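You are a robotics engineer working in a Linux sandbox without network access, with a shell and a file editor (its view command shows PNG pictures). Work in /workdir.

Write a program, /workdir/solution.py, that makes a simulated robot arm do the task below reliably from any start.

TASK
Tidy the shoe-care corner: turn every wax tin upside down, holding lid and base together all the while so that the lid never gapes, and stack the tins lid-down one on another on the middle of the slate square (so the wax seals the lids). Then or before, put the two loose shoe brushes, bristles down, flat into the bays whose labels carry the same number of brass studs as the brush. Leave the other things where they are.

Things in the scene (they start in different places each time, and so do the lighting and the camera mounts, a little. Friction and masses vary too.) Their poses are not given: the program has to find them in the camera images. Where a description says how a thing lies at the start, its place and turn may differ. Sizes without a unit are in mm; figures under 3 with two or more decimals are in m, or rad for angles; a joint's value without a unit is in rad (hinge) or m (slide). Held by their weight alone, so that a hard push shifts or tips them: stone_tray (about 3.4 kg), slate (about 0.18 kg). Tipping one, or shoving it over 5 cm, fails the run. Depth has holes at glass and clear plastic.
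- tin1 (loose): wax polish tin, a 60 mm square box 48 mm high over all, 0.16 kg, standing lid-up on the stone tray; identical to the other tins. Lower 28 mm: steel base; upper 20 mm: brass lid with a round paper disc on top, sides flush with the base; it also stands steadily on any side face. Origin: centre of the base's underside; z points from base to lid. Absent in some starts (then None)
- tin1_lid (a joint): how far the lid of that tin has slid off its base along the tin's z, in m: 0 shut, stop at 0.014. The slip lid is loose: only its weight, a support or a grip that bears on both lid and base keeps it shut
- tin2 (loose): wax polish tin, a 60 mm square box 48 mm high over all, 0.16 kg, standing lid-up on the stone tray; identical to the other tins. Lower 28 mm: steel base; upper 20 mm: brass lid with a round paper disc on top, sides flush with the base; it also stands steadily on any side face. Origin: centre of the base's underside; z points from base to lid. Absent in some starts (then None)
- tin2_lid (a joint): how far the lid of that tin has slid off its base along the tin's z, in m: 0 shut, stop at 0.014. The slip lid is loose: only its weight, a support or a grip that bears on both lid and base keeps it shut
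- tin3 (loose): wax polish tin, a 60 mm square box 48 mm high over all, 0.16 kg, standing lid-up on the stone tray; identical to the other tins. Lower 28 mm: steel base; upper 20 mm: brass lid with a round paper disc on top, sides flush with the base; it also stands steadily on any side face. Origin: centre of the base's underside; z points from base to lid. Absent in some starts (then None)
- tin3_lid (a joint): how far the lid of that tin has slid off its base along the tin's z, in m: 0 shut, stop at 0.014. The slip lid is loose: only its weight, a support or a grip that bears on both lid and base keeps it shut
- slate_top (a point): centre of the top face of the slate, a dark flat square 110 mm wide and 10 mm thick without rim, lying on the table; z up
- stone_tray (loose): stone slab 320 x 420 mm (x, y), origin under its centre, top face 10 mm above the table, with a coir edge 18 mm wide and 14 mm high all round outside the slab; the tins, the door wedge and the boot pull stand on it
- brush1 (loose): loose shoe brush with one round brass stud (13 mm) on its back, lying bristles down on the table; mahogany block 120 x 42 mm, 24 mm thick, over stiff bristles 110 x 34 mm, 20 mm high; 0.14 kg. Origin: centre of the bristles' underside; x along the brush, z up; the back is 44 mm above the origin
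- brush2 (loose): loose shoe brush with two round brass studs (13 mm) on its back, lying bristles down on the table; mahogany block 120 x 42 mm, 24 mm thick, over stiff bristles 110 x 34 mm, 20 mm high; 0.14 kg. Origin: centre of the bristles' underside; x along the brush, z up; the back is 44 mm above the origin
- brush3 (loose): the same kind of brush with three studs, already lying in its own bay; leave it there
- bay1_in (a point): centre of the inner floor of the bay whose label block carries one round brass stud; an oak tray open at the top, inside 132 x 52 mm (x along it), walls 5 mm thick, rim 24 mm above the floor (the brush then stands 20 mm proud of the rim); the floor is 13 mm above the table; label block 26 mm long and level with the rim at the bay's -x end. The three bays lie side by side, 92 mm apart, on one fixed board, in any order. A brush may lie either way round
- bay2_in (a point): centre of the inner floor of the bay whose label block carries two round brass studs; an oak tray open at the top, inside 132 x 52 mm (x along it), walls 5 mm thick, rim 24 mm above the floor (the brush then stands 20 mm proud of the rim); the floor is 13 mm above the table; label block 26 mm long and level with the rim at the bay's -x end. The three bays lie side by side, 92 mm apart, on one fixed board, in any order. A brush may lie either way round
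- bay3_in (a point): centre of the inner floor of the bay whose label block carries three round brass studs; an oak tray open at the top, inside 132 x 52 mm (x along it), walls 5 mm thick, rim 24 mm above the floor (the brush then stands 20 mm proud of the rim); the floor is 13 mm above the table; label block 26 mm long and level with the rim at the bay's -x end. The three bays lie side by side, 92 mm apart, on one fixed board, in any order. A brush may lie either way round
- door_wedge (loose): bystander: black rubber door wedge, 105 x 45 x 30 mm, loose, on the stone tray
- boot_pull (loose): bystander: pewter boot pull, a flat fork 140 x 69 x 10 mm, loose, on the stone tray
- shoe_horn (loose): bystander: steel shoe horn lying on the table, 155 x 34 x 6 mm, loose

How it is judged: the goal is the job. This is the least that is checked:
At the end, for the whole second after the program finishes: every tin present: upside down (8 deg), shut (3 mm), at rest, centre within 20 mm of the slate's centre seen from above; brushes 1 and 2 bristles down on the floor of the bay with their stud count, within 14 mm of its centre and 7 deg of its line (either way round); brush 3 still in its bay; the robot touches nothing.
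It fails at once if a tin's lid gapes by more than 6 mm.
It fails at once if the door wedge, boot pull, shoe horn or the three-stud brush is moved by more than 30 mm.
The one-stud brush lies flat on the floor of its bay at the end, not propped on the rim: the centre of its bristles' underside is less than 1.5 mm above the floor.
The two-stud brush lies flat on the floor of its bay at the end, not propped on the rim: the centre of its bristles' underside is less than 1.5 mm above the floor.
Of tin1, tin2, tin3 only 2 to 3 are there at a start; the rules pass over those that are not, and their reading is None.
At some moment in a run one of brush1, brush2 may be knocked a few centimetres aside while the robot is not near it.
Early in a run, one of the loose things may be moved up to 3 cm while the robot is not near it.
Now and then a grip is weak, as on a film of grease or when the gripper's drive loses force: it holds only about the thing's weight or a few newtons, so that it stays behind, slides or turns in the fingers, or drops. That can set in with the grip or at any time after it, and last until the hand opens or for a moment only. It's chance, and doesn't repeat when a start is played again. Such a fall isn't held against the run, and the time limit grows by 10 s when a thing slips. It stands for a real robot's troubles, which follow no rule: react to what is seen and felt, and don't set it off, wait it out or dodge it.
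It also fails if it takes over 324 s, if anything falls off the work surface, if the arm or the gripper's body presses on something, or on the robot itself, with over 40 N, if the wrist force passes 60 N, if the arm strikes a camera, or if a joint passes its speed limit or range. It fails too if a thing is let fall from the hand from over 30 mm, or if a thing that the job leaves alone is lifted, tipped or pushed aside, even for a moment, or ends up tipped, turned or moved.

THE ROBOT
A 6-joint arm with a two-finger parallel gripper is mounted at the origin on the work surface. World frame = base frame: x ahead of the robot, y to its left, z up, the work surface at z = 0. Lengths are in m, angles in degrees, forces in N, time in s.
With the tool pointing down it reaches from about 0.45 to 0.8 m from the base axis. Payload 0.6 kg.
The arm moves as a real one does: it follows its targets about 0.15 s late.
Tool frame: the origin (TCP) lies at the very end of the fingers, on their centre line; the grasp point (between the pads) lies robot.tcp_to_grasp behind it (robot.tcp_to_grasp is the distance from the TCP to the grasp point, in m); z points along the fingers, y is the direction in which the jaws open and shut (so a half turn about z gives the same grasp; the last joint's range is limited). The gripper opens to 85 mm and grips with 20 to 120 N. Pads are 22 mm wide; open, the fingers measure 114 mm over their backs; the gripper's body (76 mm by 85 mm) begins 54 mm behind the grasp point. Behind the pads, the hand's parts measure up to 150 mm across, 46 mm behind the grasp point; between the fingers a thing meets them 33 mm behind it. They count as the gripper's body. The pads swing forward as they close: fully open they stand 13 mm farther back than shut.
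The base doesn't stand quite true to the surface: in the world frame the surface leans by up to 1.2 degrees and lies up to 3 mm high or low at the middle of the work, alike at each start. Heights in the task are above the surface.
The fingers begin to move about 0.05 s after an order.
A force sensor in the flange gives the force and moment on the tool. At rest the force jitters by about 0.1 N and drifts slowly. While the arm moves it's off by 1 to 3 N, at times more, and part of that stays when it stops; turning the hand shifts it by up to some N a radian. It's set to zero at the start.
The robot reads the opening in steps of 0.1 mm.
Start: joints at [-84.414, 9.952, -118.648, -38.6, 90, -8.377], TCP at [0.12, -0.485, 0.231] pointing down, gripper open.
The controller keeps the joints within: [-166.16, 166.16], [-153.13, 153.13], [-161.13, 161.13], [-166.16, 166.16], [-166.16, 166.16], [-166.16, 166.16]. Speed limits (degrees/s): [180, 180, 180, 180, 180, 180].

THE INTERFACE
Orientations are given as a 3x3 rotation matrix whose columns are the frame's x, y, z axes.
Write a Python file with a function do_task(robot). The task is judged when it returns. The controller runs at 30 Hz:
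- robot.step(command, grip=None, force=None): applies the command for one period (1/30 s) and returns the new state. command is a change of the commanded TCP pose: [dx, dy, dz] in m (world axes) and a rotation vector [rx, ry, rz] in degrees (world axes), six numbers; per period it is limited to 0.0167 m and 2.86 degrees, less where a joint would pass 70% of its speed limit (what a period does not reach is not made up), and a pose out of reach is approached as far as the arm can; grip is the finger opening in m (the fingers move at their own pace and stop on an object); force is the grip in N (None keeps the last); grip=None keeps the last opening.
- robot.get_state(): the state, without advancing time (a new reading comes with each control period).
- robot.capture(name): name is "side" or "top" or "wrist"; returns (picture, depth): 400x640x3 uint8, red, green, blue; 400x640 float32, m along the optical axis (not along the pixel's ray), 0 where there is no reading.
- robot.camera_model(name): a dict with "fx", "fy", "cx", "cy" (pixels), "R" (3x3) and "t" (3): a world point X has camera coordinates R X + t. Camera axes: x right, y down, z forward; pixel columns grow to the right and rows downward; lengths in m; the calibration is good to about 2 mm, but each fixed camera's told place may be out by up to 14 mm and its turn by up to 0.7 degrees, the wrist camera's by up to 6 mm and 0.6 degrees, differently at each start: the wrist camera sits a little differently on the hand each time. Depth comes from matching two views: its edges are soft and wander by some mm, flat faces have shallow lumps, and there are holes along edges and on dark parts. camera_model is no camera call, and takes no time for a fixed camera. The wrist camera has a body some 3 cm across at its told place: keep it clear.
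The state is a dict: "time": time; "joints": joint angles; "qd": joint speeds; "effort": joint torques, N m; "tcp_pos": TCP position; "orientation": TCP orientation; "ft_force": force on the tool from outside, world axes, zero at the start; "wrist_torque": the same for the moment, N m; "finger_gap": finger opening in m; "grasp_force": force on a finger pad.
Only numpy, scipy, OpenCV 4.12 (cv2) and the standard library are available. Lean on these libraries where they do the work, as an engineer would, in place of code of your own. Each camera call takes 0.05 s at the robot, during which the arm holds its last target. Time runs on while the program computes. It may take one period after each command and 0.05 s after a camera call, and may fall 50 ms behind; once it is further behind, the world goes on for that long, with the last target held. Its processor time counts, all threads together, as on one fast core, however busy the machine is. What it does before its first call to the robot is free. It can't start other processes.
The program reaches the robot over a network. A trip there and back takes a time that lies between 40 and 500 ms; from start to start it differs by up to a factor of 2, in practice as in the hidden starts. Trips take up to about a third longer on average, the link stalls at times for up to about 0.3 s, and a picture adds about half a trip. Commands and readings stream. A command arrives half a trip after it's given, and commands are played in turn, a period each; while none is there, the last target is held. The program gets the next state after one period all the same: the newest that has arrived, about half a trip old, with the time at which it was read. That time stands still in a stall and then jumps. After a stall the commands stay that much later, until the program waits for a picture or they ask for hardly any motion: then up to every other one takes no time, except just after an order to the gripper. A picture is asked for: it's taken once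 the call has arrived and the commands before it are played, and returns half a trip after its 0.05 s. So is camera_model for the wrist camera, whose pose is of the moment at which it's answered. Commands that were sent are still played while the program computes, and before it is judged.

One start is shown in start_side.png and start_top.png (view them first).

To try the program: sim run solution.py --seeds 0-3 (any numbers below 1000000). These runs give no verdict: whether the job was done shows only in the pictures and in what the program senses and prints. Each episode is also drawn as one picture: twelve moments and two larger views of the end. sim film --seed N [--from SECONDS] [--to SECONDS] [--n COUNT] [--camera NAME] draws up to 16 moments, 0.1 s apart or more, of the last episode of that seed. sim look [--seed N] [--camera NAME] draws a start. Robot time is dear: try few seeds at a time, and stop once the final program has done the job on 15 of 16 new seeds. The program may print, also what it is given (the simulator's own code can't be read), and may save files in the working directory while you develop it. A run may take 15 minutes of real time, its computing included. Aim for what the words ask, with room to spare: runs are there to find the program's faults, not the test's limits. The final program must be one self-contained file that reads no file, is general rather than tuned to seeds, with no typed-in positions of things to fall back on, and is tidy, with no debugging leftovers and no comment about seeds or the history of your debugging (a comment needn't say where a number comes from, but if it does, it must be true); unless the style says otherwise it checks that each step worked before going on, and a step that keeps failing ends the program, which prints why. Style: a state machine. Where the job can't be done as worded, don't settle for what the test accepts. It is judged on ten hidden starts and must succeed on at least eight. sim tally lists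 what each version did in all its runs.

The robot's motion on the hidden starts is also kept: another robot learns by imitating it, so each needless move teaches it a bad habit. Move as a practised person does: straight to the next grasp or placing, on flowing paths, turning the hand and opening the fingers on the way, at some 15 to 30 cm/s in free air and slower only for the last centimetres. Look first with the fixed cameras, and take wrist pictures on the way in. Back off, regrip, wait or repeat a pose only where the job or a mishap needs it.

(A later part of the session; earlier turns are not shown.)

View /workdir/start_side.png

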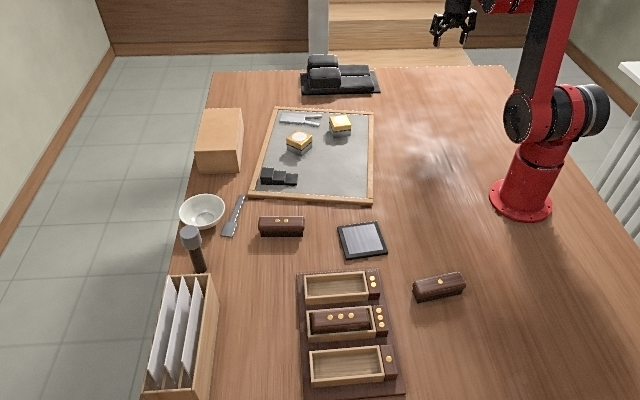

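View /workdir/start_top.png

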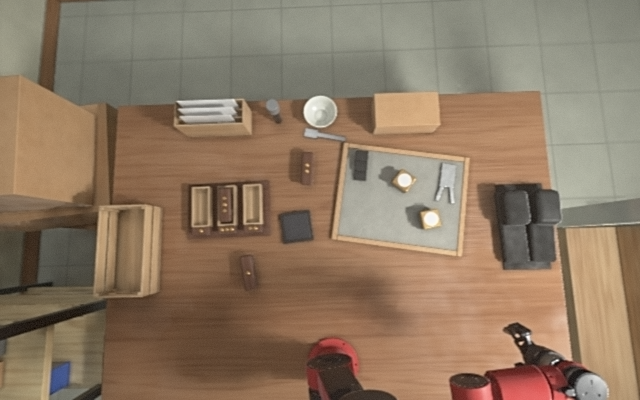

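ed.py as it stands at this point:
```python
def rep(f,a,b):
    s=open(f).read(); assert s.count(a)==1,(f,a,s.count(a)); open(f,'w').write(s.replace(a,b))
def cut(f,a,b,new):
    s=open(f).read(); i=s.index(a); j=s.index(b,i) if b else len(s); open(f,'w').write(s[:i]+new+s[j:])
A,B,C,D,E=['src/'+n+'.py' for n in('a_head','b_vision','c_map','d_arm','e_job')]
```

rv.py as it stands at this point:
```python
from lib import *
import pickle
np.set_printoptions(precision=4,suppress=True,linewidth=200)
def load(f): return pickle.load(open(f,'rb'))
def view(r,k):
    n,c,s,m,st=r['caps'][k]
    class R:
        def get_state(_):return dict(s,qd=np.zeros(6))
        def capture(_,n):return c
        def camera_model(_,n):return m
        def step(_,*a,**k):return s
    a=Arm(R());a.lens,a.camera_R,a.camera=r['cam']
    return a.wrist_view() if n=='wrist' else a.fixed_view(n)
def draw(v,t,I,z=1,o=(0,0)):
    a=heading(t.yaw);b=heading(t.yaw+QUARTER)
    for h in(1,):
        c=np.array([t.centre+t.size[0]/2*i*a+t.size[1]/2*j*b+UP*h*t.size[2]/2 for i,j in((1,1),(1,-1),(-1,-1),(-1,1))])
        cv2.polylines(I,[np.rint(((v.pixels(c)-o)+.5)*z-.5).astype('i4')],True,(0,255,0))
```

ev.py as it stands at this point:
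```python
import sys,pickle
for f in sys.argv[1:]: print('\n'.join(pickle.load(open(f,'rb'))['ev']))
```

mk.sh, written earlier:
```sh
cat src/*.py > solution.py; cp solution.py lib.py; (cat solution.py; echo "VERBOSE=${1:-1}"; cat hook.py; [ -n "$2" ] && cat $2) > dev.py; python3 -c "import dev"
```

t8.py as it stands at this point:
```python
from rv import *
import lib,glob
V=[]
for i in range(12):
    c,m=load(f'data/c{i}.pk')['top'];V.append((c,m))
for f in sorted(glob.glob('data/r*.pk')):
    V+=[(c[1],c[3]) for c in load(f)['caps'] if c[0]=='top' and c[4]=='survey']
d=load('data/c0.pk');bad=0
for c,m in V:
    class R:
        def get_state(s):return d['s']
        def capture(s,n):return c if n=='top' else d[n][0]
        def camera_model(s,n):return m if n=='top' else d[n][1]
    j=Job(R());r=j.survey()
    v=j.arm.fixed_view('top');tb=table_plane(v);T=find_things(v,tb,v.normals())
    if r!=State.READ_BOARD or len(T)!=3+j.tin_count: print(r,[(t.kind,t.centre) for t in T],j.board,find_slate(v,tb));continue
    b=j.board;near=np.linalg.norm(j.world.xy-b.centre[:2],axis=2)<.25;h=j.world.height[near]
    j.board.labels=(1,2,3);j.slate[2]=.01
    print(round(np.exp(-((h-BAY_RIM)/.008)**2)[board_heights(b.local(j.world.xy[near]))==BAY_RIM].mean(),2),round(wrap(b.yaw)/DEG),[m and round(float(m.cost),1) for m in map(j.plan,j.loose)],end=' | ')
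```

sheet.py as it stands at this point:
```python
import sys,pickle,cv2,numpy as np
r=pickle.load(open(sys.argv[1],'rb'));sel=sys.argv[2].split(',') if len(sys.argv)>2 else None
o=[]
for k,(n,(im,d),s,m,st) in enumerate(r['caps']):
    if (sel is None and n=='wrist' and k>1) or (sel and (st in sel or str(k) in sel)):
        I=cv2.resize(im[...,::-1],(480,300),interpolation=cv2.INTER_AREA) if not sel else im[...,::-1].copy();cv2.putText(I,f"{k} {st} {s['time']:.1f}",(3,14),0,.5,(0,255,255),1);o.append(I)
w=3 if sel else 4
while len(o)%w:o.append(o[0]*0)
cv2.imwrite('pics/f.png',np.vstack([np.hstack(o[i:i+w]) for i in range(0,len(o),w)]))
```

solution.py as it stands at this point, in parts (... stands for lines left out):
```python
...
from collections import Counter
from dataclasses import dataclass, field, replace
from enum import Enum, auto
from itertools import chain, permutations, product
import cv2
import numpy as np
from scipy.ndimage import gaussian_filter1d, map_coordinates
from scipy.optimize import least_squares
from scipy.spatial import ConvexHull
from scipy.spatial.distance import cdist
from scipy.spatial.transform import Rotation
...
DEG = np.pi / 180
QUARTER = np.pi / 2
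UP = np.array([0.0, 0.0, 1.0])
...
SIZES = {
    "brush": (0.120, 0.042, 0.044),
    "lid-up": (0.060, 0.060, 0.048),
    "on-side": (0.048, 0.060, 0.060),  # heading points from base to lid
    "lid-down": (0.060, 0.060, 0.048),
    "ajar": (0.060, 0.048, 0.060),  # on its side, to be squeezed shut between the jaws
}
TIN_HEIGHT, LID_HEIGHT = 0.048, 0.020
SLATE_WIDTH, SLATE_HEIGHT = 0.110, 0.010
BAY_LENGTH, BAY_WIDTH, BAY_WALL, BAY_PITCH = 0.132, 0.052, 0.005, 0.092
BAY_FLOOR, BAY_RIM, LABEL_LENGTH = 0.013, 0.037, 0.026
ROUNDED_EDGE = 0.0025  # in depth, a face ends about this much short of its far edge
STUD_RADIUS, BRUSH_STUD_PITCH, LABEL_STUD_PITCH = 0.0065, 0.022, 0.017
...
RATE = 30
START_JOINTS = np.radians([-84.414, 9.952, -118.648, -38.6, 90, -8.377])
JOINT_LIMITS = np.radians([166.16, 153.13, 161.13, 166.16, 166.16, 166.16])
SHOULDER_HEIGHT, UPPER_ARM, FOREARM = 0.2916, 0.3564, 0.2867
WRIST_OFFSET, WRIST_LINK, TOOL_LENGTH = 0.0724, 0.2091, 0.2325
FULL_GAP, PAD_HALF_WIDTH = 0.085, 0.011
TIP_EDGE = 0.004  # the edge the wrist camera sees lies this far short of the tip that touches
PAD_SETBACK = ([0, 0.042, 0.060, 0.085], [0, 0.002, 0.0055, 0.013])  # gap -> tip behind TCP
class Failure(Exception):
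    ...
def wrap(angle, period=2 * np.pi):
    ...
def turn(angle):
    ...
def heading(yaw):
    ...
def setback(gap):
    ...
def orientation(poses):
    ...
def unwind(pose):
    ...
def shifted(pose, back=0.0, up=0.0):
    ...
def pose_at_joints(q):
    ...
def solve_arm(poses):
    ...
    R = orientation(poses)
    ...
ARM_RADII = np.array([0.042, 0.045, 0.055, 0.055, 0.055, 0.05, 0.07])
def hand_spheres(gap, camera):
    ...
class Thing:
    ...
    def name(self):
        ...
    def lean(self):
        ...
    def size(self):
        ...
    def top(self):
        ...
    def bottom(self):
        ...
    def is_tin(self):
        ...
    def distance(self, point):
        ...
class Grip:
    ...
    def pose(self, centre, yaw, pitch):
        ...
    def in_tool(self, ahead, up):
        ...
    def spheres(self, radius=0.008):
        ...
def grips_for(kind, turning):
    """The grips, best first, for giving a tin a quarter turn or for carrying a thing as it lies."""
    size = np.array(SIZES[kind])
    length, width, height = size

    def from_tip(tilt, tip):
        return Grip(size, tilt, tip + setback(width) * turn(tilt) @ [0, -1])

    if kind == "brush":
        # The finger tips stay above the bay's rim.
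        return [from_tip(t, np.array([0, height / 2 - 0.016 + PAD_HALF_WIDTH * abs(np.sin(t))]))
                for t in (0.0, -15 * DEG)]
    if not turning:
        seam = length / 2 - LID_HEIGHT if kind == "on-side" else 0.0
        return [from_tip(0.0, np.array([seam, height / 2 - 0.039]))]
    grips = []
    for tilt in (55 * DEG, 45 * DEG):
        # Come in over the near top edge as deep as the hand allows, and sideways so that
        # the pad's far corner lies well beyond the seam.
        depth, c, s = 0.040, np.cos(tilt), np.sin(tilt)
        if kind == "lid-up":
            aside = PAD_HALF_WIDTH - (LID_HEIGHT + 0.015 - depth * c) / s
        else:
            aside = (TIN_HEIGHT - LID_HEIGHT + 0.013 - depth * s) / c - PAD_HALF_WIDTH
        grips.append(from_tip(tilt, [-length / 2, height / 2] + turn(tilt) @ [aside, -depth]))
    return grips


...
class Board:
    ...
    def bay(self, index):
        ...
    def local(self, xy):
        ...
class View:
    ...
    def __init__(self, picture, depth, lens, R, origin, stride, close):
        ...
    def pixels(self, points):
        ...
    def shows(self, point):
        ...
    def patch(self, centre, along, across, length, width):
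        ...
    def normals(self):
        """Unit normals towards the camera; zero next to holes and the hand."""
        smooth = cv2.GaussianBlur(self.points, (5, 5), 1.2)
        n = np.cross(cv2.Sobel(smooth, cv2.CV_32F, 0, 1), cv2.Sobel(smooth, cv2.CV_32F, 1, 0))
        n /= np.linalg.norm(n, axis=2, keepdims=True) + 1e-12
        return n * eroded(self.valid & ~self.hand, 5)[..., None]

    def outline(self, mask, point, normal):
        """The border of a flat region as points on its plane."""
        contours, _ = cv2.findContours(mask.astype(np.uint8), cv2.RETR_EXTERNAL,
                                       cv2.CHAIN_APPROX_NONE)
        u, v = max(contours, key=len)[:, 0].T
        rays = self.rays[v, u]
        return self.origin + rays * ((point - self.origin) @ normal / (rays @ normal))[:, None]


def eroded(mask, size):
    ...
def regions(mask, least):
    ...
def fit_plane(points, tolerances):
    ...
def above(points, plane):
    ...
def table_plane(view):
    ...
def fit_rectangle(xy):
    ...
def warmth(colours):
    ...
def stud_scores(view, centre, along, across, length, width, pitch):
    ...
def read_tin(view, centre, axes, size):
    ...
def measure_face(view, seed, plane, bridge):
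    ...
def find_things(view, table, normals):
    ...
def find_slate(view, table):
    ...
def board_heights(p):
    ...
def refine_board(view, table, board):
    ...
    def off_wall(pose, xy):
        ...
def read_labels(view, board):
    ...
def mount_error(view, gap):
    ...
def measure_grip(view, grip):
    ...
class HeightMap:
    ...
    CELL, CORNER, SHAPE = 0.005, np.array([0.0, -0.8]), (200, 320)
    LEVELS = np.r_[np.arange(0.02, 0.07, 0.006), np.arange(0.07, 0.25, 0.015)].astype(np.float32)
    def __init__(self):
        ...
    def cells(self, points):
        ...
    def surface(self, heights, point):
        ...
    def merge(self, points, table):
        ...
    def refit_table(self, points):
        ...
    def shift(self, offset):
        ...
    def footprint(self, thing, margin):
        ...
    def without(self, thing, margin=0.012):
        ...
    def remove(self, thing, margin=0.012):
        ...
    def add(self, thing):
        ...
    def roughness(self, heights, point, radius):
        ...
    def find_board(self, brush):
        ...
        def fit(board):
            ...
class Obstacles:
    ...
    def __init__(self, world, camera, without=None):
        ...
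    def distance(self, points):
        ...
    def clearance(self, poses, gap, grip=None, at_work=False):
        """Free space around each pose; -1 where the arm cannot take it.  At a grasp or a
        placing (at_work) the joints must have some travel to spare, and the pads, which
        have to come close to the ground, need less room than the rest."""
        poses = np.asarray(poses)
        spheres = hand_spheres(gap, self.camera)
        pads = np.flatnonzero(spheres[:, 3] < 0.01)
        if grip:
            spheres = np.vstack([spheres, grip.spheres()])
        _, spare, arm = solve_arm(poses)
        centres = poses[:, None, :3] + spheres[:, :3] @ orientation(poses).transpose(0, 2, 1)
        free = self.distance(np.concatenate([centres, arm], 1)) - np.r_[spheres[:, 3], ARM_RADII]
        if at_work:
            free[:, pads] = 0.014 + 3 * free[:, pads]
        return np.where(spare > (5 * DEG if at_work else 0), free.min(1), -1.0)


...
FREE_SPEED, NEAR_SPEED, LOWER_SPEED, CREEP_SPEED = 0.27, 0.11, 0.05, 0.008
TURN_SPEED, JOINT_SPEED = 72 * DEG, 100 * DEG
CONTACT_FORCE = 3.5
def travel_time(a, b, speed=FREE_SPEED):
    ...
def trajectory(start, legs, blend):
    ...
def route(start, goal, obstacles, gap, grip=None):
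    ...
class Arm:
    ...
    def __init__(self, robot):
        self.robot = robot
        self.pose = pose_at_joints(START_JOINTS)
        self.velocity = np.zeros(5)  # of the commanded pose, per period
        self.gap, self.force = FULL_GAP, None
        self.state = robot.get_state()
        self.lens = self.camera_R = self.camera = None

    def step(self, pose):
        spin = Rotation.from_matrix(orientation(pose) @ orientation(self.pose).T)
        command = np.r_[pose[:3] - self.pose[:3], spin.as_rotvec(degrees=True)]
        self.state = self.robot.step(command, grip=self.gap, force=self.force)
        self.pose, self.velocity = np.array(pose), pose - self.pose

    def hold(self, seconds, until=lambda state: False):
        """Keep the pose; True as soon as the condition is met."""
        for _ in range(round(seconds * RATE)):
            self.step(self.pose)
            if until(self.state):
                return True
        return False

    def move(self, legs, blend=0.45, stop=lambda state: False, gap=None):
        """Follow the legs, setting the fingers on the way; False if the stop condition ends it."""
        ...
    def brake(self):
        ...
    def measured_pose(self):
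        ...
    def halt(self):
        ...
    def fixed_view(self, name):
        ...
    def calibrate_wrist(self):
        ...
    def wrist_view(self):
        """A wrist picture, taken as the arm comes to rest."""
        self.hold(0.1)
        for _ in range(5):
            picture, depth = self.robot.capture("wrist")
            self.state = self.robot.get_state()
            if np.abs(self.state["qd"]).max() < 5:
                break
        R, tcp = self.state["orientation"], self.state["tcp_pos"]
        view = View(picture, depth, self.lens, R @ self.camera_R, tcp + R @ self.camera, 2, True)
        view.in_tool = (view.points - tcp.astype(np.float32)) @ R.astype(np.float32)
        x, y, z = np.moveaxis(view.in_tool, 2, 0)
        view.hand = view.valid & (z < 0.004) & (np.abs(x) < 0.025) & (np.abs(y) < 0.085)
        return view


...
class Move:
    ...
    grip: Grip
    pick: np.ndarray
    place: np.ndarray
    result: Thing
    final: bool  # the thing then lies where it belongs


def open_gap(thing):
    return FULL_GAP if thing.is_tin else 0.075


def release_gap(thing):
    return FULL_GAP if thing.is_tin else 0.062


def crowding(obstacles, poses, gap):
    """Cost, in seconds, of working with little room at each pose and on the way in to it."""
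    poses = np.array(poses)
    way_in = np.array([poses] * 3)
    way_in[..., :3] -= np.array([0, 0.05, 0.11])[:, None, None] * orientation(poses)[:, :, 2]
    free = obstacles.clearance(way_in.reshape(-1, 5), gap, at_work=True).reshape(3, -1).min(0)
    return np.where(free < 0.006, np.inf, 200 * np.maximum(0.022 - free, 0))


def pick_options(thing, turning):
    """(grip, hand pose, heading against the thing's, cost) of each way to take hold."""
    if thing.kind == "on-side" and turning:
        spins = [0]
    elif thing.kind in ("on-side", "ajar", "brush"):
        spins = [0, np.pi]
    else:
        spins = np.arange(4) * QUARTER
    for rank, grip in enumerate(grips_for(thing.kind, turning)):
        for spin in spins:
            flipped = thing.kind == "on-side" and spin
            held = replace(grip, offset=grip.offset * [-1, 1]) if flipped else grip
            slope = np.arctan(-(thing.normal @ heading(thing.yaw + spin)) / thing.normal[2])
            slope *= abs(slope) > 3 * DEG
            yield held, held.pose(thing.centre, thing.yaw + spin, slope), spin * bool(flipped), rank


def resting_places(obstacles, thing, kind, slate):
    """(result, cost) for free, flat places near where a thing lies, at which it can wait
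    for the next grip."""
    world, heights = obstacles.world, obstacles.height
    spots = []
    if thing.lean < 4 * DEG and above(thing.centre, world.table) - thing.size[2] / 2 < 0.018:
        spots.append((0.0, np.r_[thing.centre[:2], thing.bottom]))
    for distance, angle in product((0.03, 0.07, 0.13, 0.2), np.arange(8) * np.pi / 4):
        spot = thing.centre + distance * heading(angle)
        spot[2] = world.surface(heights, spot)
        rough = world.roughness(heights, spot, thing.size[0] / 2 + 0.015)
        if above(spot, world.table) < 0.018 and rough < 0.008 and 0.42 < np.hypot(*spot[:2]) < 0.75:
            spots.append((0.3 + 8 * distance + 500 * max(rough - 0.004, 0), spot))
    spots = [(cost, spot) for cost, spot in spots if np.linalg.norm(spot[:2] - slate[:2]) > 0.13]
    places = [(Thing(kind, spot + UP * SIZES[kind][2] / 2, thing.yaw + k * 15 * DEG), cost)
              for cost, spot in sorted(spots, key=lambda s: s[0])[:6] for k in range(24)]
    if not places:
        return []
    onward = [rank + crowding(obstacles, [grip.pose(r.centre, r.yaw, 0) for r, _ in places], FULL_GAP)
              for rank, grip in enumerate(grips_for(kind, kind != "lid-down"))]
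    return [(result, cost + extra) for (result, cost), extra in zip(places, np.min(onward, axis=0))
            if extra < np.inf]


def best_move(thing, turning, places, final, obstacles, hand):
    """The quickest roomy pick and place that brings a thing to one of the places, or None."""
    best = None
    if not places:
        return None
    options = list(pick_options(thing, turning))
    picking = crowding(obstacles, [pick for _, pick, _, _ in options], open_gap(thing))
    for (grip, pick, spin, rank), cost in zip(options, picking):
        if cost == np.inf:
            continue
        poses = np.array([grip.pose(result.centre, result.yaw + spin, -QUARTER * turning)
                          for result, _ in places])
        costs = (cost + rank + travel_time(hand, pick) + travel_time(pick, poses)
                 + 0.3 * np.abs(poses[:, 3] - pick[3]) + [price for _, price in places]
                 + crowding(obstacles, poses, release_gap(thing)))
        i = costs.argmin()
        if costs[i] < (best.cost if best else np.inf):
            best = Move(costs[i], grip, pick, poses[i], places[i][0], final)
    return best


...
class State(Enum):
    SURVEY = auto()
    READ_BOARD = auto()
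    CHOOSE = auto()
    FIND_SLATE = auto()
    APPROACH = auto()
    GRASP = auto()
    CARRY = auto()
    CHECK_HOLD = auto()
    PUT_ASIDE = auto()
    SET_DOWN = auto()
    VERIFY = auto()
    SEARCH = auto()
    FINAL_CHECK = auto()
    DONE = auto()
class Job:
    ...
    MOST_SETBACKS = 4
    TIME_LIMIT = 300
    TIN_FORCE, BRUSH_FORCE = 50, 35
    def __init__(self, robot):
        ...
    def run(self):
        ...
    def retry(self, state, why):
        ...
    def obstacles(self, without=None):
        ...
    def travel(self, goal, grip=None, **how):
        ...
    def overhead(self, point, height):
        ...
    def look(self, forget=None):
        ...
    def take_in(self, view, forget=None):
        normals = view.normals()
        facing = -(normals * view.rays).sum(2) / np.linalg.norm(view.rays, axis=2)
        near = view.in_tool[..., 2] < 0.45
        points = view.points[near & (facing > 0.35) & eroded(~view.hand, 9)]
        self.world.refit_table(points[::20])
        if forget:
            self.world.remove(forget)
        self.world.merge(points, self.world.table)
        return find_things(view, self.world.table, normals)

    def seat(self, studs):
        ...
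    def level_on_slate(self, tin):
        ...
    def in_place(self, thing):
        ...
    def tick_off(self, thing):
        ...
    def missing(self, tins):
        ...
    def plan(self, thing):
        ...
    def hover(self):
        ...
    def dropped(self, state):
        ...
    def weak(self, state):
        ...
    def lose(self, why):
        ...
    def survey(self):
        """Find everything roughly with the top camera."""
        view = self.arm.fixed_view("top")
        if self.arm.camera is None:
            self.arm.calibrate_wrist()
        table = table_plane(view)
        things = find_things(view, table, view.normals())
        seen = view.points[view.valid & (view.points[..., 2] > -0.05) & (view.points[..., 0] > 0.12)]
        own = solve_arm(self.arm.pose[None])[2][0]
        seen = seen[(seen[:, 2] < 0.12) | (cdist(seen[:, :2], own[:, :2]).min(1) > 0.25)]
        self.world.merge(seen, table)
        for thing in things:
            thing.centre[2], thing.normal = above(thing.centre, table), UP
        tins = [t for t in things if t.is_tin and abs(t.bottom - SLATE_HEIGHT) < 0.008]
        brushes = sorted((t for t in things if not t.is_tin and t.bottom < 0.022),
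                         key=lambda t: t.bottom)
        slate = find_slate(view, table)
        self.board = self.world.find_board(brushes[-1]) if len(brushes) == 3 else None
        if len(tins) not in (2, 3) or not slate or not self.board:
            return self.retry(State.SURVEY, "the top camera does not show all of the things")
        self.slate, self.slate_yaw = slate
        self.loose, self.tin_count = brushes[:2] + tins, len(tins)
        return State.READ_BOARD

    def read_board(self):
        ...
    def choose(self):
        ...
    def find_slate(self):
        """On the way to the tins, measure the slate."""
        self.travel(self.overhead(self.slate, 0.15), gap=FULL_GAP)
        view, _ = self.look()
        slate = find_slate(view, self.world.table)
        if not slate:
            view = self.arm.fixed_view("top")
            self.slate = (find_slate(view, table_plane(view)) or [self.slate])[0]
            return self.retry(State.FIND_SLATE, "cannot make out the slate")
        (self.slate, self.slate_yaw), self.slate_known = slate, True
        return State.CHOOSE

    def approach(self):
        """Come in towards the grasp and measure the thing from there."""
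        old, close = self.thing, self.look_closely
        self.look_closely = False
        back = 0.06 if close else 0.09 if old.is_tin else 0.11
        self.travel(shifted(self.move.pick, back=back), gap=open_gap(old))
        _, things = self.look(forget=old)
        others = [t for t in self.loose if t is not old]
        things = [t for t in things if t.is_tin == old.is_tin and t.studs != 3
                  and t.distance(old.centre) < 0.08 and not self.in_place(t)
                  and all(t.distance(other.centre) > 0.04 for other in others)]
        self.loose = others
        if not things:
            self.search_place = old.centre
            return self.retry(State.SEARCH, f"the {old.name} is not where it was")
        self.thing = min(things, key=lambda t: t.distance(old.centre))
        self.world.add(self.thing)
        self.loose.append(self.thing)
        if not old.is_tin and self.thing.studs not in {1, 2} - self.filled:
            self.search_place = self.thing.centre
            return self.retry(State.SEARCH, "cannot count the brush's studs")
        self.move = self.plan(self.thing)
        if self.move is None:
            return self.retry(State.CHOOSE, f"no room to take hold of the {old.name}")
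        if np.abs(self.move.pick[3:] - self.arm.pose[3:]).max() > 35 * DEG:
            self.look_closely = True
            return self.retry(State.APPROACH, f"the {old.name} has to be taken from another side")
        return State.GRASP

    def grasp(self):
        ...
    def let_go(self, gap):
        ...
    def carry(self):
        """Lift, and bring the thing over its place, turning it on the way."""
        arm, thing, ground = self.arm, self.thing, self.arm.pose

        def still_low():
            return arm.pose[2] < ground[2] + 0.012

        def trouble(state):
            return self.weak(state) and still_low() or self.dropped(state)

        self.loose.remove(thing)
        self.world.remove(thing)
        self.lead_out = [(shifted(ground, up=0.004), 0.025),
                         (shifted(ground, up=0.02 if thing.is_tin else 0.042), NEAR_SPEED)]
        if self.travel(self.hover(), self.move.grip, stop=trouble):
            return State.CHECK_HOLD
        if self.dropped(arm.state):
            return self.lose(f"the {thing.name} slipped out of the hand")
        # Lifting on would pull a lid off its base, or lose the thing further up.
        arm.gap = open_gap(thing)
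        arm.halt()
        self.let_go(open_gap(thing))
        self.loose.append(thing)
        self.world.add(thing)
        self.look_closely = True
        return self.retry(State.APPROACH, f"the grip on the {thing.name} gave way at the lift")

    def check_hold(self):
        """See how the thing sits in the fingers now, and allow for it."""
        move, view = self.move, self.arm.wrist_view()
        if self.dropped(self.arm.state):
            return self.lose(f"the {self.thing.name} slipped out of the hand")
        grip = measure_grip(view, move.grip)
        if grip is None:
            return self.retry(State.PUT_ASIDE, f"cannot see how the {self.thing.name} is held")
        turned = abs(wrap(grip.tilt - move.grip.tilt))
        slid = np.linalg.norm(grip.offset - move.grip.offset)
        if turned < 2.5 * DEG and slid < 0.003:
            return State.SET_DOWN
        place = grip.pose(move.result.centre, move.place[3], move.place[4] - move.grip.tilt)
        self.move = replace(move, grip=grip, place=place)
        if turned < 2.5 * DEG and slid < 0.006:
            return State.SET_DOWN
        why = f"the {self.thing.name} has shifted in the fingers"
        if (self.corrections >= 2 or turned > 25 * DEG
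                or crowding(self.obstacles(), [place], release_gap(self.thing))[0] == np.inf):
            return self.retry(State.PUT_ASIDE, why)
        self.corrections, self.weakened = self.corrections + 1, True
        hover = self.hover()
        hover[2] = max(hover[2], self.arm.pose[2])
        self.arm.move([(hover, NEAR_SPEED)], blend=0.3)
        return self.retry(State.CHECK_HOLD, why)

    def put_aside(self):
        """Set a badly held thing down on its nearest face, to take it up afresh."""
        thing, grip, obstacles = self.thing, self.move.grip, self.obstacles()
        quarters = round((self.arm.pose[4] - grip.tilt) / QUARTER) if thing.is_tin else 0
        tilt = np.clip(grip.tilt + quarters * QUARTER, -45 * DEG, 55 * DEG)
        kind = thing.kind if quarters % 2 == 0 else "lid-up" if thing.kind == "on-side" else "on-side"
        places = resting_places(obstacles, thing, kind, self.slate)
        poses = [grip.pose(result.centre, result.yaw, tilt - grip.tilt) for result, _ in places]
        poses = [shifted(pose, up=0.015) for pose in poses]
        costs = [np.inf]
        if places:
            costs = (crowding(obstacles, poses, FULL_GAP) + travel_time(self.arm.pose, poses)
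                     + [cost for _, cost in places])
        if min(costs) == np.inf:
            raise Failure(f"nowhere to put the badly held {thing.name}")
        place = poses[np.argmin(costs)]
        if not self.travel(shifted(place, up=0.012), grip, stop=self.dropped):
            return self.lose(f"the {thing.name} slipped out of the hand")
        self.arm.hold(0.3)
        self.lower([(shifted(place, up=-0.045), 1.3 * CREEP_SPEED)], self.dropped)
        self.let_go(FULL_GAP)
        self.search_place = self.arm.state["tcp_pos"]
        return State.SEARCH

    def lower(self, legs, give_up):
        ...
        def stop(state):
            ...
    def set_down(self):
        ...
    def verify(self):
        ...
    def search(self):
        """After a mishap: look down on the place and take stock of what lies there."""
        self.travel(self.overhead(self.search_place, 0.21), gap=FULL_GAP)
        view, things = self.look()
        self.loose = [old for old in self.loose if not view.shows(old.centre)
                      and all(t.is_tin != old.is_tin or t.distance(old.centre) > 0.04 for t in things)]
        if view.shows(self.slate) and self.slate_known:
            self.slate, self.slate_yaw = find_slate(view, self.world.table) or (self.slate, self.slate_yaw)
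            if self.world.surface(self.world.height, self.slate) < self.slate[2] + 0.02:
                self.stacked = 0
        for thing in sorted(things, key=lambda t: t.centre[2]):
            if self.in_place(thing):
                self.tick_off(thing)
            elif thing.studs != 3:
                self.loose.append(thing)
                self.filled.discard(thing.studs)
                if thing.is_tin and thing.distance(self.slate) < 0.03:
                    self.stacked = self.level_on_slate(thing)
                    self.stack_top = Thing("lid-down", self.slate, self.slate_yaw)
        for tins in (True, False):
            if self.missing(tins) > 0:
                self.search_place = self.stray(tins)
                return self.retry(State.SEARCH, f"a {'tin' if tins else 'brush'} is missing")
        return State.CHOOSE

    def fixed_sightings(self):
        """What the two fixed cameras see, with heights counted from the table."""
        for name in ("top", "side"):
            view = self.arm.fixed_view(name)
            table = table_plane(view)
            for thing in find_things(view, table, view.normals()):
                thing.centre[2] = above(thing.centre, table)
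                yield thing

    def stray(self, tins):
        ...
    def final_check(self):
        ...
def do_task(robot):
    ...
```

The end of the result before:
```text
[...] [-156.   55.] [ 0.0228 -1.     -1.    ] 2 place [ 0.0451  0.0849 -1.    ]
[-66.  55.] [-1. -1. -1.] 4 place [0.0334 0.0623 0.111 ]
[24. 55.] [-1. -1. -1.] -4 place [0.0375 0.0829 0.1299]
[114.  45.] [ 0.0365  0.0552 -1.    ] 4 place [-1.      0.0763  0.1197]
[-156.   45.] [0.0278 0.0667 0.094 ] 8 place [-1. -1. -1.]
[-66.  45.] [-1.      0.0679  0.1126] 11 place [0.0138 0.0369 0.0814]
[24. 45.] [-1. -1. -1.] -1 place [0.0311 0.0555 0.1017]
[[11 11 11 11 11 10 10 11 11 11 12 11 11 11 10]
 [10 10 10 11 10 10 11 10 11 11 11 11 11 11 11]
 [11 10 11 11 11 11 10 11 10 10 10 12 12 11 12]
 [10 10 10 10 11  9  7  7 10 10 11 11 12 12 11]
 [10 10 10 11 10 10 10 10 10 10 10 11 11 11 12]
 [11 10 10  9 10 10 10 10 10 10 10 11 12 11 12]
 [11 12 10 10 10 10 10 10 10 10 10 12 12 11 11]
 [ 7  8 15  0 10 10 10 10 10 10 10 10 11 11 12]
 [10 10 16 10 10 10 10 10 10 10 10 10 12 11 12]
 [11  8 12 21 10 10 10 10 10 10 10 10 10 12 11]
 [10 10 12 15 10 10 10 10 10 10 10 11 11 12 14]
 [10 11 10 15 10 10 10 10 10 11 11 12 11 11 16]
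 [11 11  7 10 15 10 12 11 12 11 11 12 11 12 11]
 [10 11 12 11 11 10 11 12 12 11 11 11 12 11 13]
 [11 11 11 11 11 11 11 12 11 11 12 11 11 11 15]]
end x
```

```bash
cd /workdir; cat > p8.py <<'E'
from ed import *
rep(A,'(55 * DEG, 45 * DEG):','(55 * DEG, 45 * DEG, 35 * DEG)[:3 if kind == "lid-up" else 2]:')
rep(C,'spare > (5 * DEG if at_work else 0)','spare > (2 * DEG if at_work else 0)')
cut(E,'def crowding','def pick_options','''def crowding(obstacles, poses, gap, back):
    """Cost, in seconds, of having little room or joint travel at each pose, and on the way
    between it and a pose drawn back along the fingers."""
    way = np.array([poses] * 3)
    way[..., :3] -= np.linspace(0, back, 3)[:, None, None] * orientation(way[0])[:, :, 2]
    way = way.reshape(-1, 5)
    free = obstacles.clearance(way, gap, at_work=True).reshape(3, -1).min(0)
    spare = solve_arm(way)[1].reshape(3, -1).min(0)
    return np.where(free < 0.006, np.inf,
                    200 * np.maximum(0.022 - free, 0) + 12 * np.maximum(12 * DEG - spare, 0))


''')
rep(E,'for r, _ in places], FULL_GAP)\n','for r, _ in places],\n                              FULL_GAP, CLOSE_LOOK)\n')
rep(E,'in options], open_gap(thing))','in options], open_gap(thing), first_look(thing))')
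rep(E,'+ crowding(obstacles, poses, release_gap(thing)))','+ crowding(obstacles, poses, release_gap(thing), 0.08 if final else 0.05))')
rep(E,'[place], release_gap(self.thing))[0]','[place], release_gap(self.thing), 0.05)[0]')
rep(E,'crowding(obstacles, poses, FULL_GAP) +','crowding(obstacles, poses, FULL_GAP, 0.05) +')
rep(E,'def open_gap(thing):','''CLOSE_LOOK = 0.06  # how far back from a grasp the hand looks at a thing whose place it knows
SAME_SIDE = 30 * DEG  # a grasp within this turn of the hand needs no second look


def first_look(thing):
    return 0.09 if thing.is_tin else 0.11


def open_gap(thing):''')
rep(E,'back = 0.06 if close else 0.09 if old.is_tin else 0.11','back = CLOSE_LOOK if close else first_look(old)')
rep(E,'.max() > 35 * DEG:','.max() > SAME_SIDE:')
rep(E,'''        costs = (cost + rank + travel_time(hand''','''        cost += 3 * (np.abs(pick[3:] - hand[3:]).max() > SAME_SIDE and thing.distance(hand) < 0.12)
        costs = (cost + rank + travel_time(hand''')
rep(E,'''        arm, thing, ground = self.arm, self.thing, self.arm.pose

        def still_low():
            return arm.pose[2] < ground[2] + 0.012

        def trouble(state):
            return self.weak(state) and still_low() or self.dropped(state)
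''','''        arm, thing, ground = self.arm, self.thing, self.arm.pose
        lifting = True

        def trouble(state):
            nonlocal lifting
            lifting &= arm.pose[2] < ground[2] + 0.012
            return (self.weak(state) and lifting) or self.dropped(state)
''')
cut(D,'    def step(self','    def hold','''    def step(self, pose):
        """One period towards a pose; what is more than a period's worth is left for the next."""
        position, R = self.commanded
        shift = pose[:3] - position
        spin = Rotation.from_matrix(orientation(pose) @ R.T).as_rotvec()
        share = 1 / max(1, np.linalg.norm(shift) / 0.012, np.linalg.norm(spin) / (2.7 * DEG))
        self.state = self.robot.step(np.r_[shift, spin / DEG] * share, grip=self.gap, force=self.force)
        self.commanded = position + share * shift, Rotation.from_rotvec(share * spin).as_matrix() @ R
        self.pose, self.velocity = np.array(pose), pose - self.pose

''')
rep(D,'        self.velocity = np.zeros(5)','        self.commanded = self.pose[:3], orientation(self.pose)\n        self.velocity = np.zeros(5)')
rep(D,'''        R, tcp = self.state["orientation"], self.state["tcp_pos"]
''','''        R, tcp = self.state["orientation"], self.state["tcp_pos"]
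        lag = np.abs(self.measured_pose() - self.pose)
        if np.abs(self.state["qd"]).max() < 5 and (lag[:3].max() > 0.004 or lag[3:].max() > 2 * DEG):
            self.commanded, self.pose = (tcp, R), self.measured_pose()  # a command was cut short
''')
rep(E,'''        seen = view.points[view.valid & (view.points[..., 2] > -0.05) & (view.points[..., 0] > 0.12)]
''','''        seen = view.points[view.squarely(normals) & (view.points[..., 2] > -0.05)
                           & (view.points[..., 0] > 0.12)]
''')
rep(E,'''        table = table_plane(view)
        things = find_things(view, table, view.normals())
''','''        table, normals = table_plane(view), view.normals()
        things = find_things(view, table, normals)
''')
rep(E,'''        facing = -(normals * view.rays).sum(2) / np.linalg.norm(view.rays, axis=2)
''','')
rep(E,'(facing > 0.35)','view.squarely(normals)')
rep(B,'    def outline(','''    def squarely(self, normals):
        """Pixels on surfaces that face the camera, unlike the smear behind an edge."""
        return -(normals * self.rays).sum(2) > 0.35 * np.linalg.norm(self.rays, axis=2)

    def outline(''')
E
python3 p8.py; sh mk.sh 0; python3 t8.py; cat > t10.py <<'E'
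from rv import *
import glob
# does the slate show in the stack check pictures?  and how far is the arm from its command at pictures?
lag=[]
for f in sorted(glob.glob('data/r155*.pk')):
    r=load(f);s0=None
    for k,c in enumerate(r['caps']):
        if c[0]=='wrist' and k>1:
            i=max(i for i,l in enumerate(r['log']) if l[2]['time']<=c[2]['time']-.04);lag.append((np.abs(c[2]['tcp_pos']-r['log'][i][1][:3]).max()*1e3,np.abs(c[2]['qd']).max()))
        if c[4]=='find_slate':s0=find_slate(view(r,k),r['table'])[0]
        if c[4]=='verify' and s0 is not None:
            s=find_slate(view(r,k),r['table']);print(s and ((s[0]-s0)*1000).round(1),end=' ')
lag=np.array(lag);print();print(np.percentile(lag,[50,90,99,100],axis=0),lag[lag[:,1]<5][:,0].max())
E
python3 t10.py
```

```text
0.44 -2 [4.2, 4.1, 4.5, 3.4] | 0.42 -1 [4.0, 3.8, 3.4, 3.3, 3.0] | 0.45 3 [3.8, 4.2, 3.2, 3.1, 2.5] | 0.47 -4 [4.4, 4.0, 3.2, 3.7] | 0.45 1 [3.9, 3.9, 3.6, 3.4] | 0.43 -2 [3.8, 3.8, 3.5, 3.4] | 0.45 -2 [4.1, 4.0, 3.2, 5.0, 3.4] | 0.48 -4 [3.5, 4.6, 3.4, 3.3, 3.8] | 0.46 -2 [3.8, 3.8, 4.6, 3.3] | 0.46 -2 [4.0, 3.7, 4.5, 2.8, 3.1] | 0.44 -3 [3.5, 4.2, 4.4, 3.1] | 0.44 -3 [4.1, 3.9, 4.5, 3.2, 3.3] | 0.44 -2 [4.4, 4.0, 3.2, 3.7] | 0.48 -5 [3.8, 3.8, 3.5, 3.4] | 0.49 5 [3.8, 3.9, 3.5, 3.3] | 0.46 -3 [3.8, 4.0, 3.4, 3.3, 2.8] | 0.44 -2 [3.8, 4.0, 3.4, 3.2, 3.1] | 0.48 -1 [3.9, 4.2, 3.5, 3.1, 2.5] | 0.41 -1 [3.8, 3.8, 4.6, 3.3] | 0.45 -1 [3.7, 4.0, 4.7, 2.8, 3.1] | 0.47 -2 [3.5, 4.6, 3.4, 3.2, 3.8] | 0.47 -2 [4.1, 3.9, 3.2, 5.0, 3.7] | 0.44 -2 [3.8, 4.0, 6.3, 3.3, 3.1] | 0.42 0 [3.4, 4.3, 4.4, 3.1] | 0.44 -2 [3.4, 4.1, 4.4, 3.1] | 0.46 -4 [3.9, 4.1, 4.5, 3.2, 3.3] | 0.5 3 [3.9, 3.8, 3.5, 3.5, 3.8] | 0.44 -2 [3.8, 4.0, 6.3, 3.3, 3.1] | 0.45 -1 [3.7, 4.0, 4.7, 2.8, 3.1] | State.READ_BOARD [('brush', array([0.8195, 0.4415, 0.0954])), ('brush', array([0.588 , 0.0962, 0.0279])), ('lid-up', array([ 0.551 , -0.1986,  0.04  ])), ('brush', array([0.4778, 0.4289, 0.0398])), ('lid-up', array([ 0.4126, -0.0984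,  0.0384])), ('brush', array([0.3054, 0.3818, 0.0255]))] Board(centre=array([0.4778, 0.4289, 0.013 ]), yaw=np.float64(0.015427361813260515), slope=(0.0, 0.0), labels=()) (array([0.6047, 0.2206, 0.0142]), np.float64(1.8521733798507187))
0.43 2 [4.0, 3.7, 3.3, 5.3] | [6.  0.6 0.8] None None None [1.7 3.3 1. ] None None [ 5.8  1.1 -0. ] None None [-3.5 -5.7 -0.5] [ 5.8 -0.5  0.8] None [-2.3  2.9 -0.4] None None [ 5.7 -1.   0.7] None None 
[[1.1647 2.5163]
 [2.1619 4.029 ]
 [2.6592 4.9278]
 [2.9466 5.643 ]] 2.7674943715772087
```

```bash
cd /workdir; cat > p9.py <<'E'
from ed import *
rep(E,'''            self.slate, self.slate_yaw = find_slate(view, self.world.table) or (self.slate, self.slate_yaw)
''','''            slate = find_slate(view, self.world.table)
            if slate and np.linalg.norm(slate[0] - self.slate) > 0.01:
                self.slate, self.slate_yaw = slate
''')
E
python3 p9.py; sh mk.sh 0; time sim run dev.py --seeds 16-27 | grep -vE "drawn|printed|  sd|  vf"
```

```text
seed 16: ran (72.08 s, 1.12 s of it while the program computed)
  peaks (forces smoothed over 0.04 s; joint_speed as a share of its limit): {'wrist_N': 7.18, 'joint_speed': 0.57}
    52.9 s: the tin does not lie as it should
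    Done: the brushes lie in their bays and the tins are stacked lid-down on the slate.
    data/r15959207.pk
    weak []
    ch []
seed 17: ran (57.11 s, 0.76 s of it while the program computed)
  peaks (forces smoothed over 0.04 s; joint_speed as a share of its limit): {'wrist_N': 9.69, 'joint_speed': 0.56}
    Done: the brushes lie in their bays and the tins are stacked lid-down on the slate.
    data/r15948664.pk
    weak [(53.4, 'set_down', 65, -35)]
    ch []
seed 18: ran (59.07 s, 0.82 s of it while the program computed)
  peaks (forces smoothed over 0.04 s; joint_speed as a share of its limit): {'wrist_N': 7.76, 'joint_speed': 0.56}
    30.2 s: the tin has shifted in the fingers
    Done: the brushes lie in their bays and the tins are stacked lid-down on the slate.
    data/r15954436.pk
    weak []
    ch [' [-5.9 -1.1] -6.4']
seed 19: ran (77.67 s, 0.98 s of it while the program computed)
  peaks (forces smoothed over 0.04 s; joint_speed as a share of its limit): {'wrist_N': 8.02, 'joint_speed': 0.56}
    17.4 s: the grip on the brush gave way at the lift
    Done: the brushes lie in their bays and the tins are stacked lid-down on the slate.
    data/r15968356.pk
    weak [(17.2, 'carry', 30, 0)]
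    ch [' [0.9 3.2] -0.8']
seed 20: ran (69.6 s, 0.94 s of it while the program computed)
  peaks (forces smoothed over 0.04 s; joint_speed as a share of its limit): {'wrist_N': 7.93, 'joint_speed': 0.56}
    Done: the brushes lie in their bays and the tins are stacked lid-down on the slate.
    data/r16001339.pk
    weak []
    ch []
seed 21: ran (73.69 s, 1.09 s of it while the program computed)
  peaks (forces smoothed over 0.04 s; joint_speed as a share of its limit): {'wrist_N': 8.12, 'joint_speed': 0.57}
    54.5 s: the tin does not lie as it should
    Done: the brushes lie in their bays and the tins are stacked lid-down on the slate.
    data/r16010622.pk
    weak []
    ch [' [-1.1  3. ] -0.3']
seed 22: ran (55.87 s, 0.79 s of it while the program computed)
  peaks (forces smoothed over 0.04 s; joint_speed as a share of its limit): {'wrist_N': 11.86, 'joint_speed': 0.57}
    Done: the brushes lie in their bays and the tins are stacked lid-down on the slate.
    data/r16002799.pk
    weak []
    ch []
seed 23: ran (72.54 s, 1.02 s of it while the program computed)
  peaks (forces smoothed over 0.04 s; joint_speed as a share of its limit): {'wrist_N': 10.65, 'joint_speed': 0.57}
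    Done: the brushes lie in their bays and the tins are stacked lid-down on the slate.
    data/r16024180.pk
    weak []
    ch []
seed 24: ran (62.07 s, 0.81 s of it while the program computed)
  peaks (forces smoothed over 0.04 s; joint_speed as a share of its limit): {'wrist_N': 10.02, 'joint_speed': 0.56}
    52.9 s: the grip on the tin gave way at the lift
    Done: the brushes lie in their bays and the tins are stacked lid-down on the slate.
    data/r16049097.pk
    weak [(52.7, 'carry', 48, 55)]
    ch []
seed 25: ran (74.36 s, 1.09 s of it while the program computed)
  peaks (forces smoothed over 0.04 s; joint_speed as a share of its limit): {'wrist_N': 12.77, 'joint_speed': 0.57}
    29.6 s: the tin has shifted in the fingers
    Done: the brushes lie in their bays and the tins are stacked lid-down on the slate.
    data/r16060309.pk
    weak []
    ch [' [-3.8  6.1] -0.7', ' [-3.  -0.7] -0.9']
seed 26: ran (56.43 s, 0.68 s of it while the program computed)
  peaks (forces smoothed over 0.04 s; joint_speed as a share of its limit): {'wrist_N': 8.99, 'joint_speed': 0.57}
    Done: the brushes lie in their bays and the tins are stacked lid-down on the slate.
    data/r16059511.pk
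    weak []
    ch []
seed 27: ran (81.08 s, 0.93 s of it while the program computed)
  peaks (forces smoothed over 0.04 s; joint_speed as a share of its limit): {'wrist_N': 8.39, 'joint_speed': 0.57}
    16.7 s: the grip on the brush gave way at the lift
    53.8 s: the grip on the tin gave way at the lift
    Done: the brushes lie in their bays and the tins are stacked lid-down on the slate.
    data/r16085837.pk
    weak [(16.5, 'carry', 30, 0), (53.6, 'carry', 49, 55)]
    ch []
12 run

real	3m10.629s
user	0m0.031s
sys	0m0.000s
```

```bash
cd /workdir; for f in 15959207 16010622; do python3 ev.py data/r$f.pk | grep -B3 -A2 search; done; python3 ev.py data/r15954436.pk data/r16060309.pk | grep -E -B3 -A4 "check_hold d \[-5.9|check_hold d \[-3.8"; cat > multi.py <<'E'
import sys,pickle,cv2,numpy as np
o=[]
for a in sys.argv[1:]:
    f,t0,t1=a.split(':');r=pickle.load(open(f'data/r{f}.pk','rb'))
    for k,(n,(im,d),s,m,st) in enumerate(r['caps']):
        if float(t0)<=s['time']<=float(t1):
            I=im[...,::-1].copy();cv2.putText(I,f"{f} {k} {st} {s['time']:.1f}",(3,14),0,.5,(0,255,255),1);o.append(I)
while len(o)%3:o.append(o[0]*0)
cv2.imwrite('pics/f.png',np.vstack([np.hstack(o[i:i+3]) for i in range(0,len(o),3)]))
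E
python3 multi.py 15959207:52:56 16010622:54:57 15954436:29.5:37 16060309:29:36
```

View /workdir/pics/f.png

```text
 50.2 check_hold d [0. 0.] turn 0.0
 50.4 set_down dz [0.8 0.2 0. ] F 7.9
 51.8 verify 
 52.9 search lid-down [513.6 122.3  82.8] yaw 101.2 lean 0.6 s0
 53.9 approach lid-up [ 475.6 -323.8   33.1] yaw 40.1 lean 0.6 s0 | [ 479.5 -320.5   28. ] 40 55 -> [ 471.7 -327.1   34. ] 40 -35 cost 1.6
 57.0 grasp gap 59.3 f 63 err [ 0.1 -0.4  0.6]
 51.6 check_hold d [0. 0.] turn 0.0
 51.9 set_down dz [ 0.8  0.3 -0.7] F 8.5
 53.4 verify 
 54.5 search lid-down [523.3 132.   83.3] yaw 77.8 lean 0.5 s0
 55.6 approach lid-up [ 500.6 -329.5   33. ] yaw 10.7 lean 1.1 s0 | [ 503.8 -328.9   25.9] 11 45 -> [ 494.2 -332.5   35.8] 26 -45 cost 2.7
 58.4 grasp gap 59.3 f 61 err [-0.1 -0.4  0.5]
 23.4 approach lid-up [ 505.5 -370.1   34.5] yaw 49.7 lean 0.7 s0 | [ 508.8 -366.2   29.4] 50 55 -> [ 503.3 -374.8   35.4] 65 -35 cost 1.7
 25.9 grasp gap 59.3 f 62 err [ 0.  -0.5  0.5]
 27.4 carry gap 59.3..59.3 fmin 62 zmax 0.066
 29.4 check_hold d [-5.9 -1.1] turn -6.4
 30.2 check_hold d [0. 0.] turn 0.0
 30.4 set_down dz [ 0.4 -0.5  0.6] F 6.8
 32.5 approach on-side [ 507.1 -372.4   41.1] yaw 65.5 lean 0.6 s0 | [ 513.4 -358.5   47.8] 66 55 -> [474.3  45.7  19.9] 2 -35 cost 2.1
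 34.9 grasp gap 59.3 f 59 err [ 0.  -0.6  0.4]
--
 23.0 approach lid-up [ 613.2 -226.8   37.5] yaw 77.7 lean 0.4 s0 | [ 614.3 -221.8   32.4] 78 55 -> [ 612.1 -231.8   38.4] 78 -35 cost 1.6
 25.7 grasp gap 59.2 f 60 err [ 1.6 -1.9  4.8]
 27.1 carry gap 59.2..59.2 fmin 60 zmax 0.073
 29.0 check_hold d [-3.8  6.1] turn -0.7
 29.6 check_hold d [0. 0.] turn 0.0
 29.8 set_down dz [ 0.3 -1.3 -1.3] F 7.6
 32.1 approach on-side [ 612.9 -229.2   42.1] yaw 78.3 lean 0.2 s0 | [ 616.  -214.3   48.7] 78 55 -> [459.6  99.6  19.5] 94 -35 cost 1.6
 34.6 grasp gap 59.3 f 60 err [-0.1 -1.3 -0.3]
```

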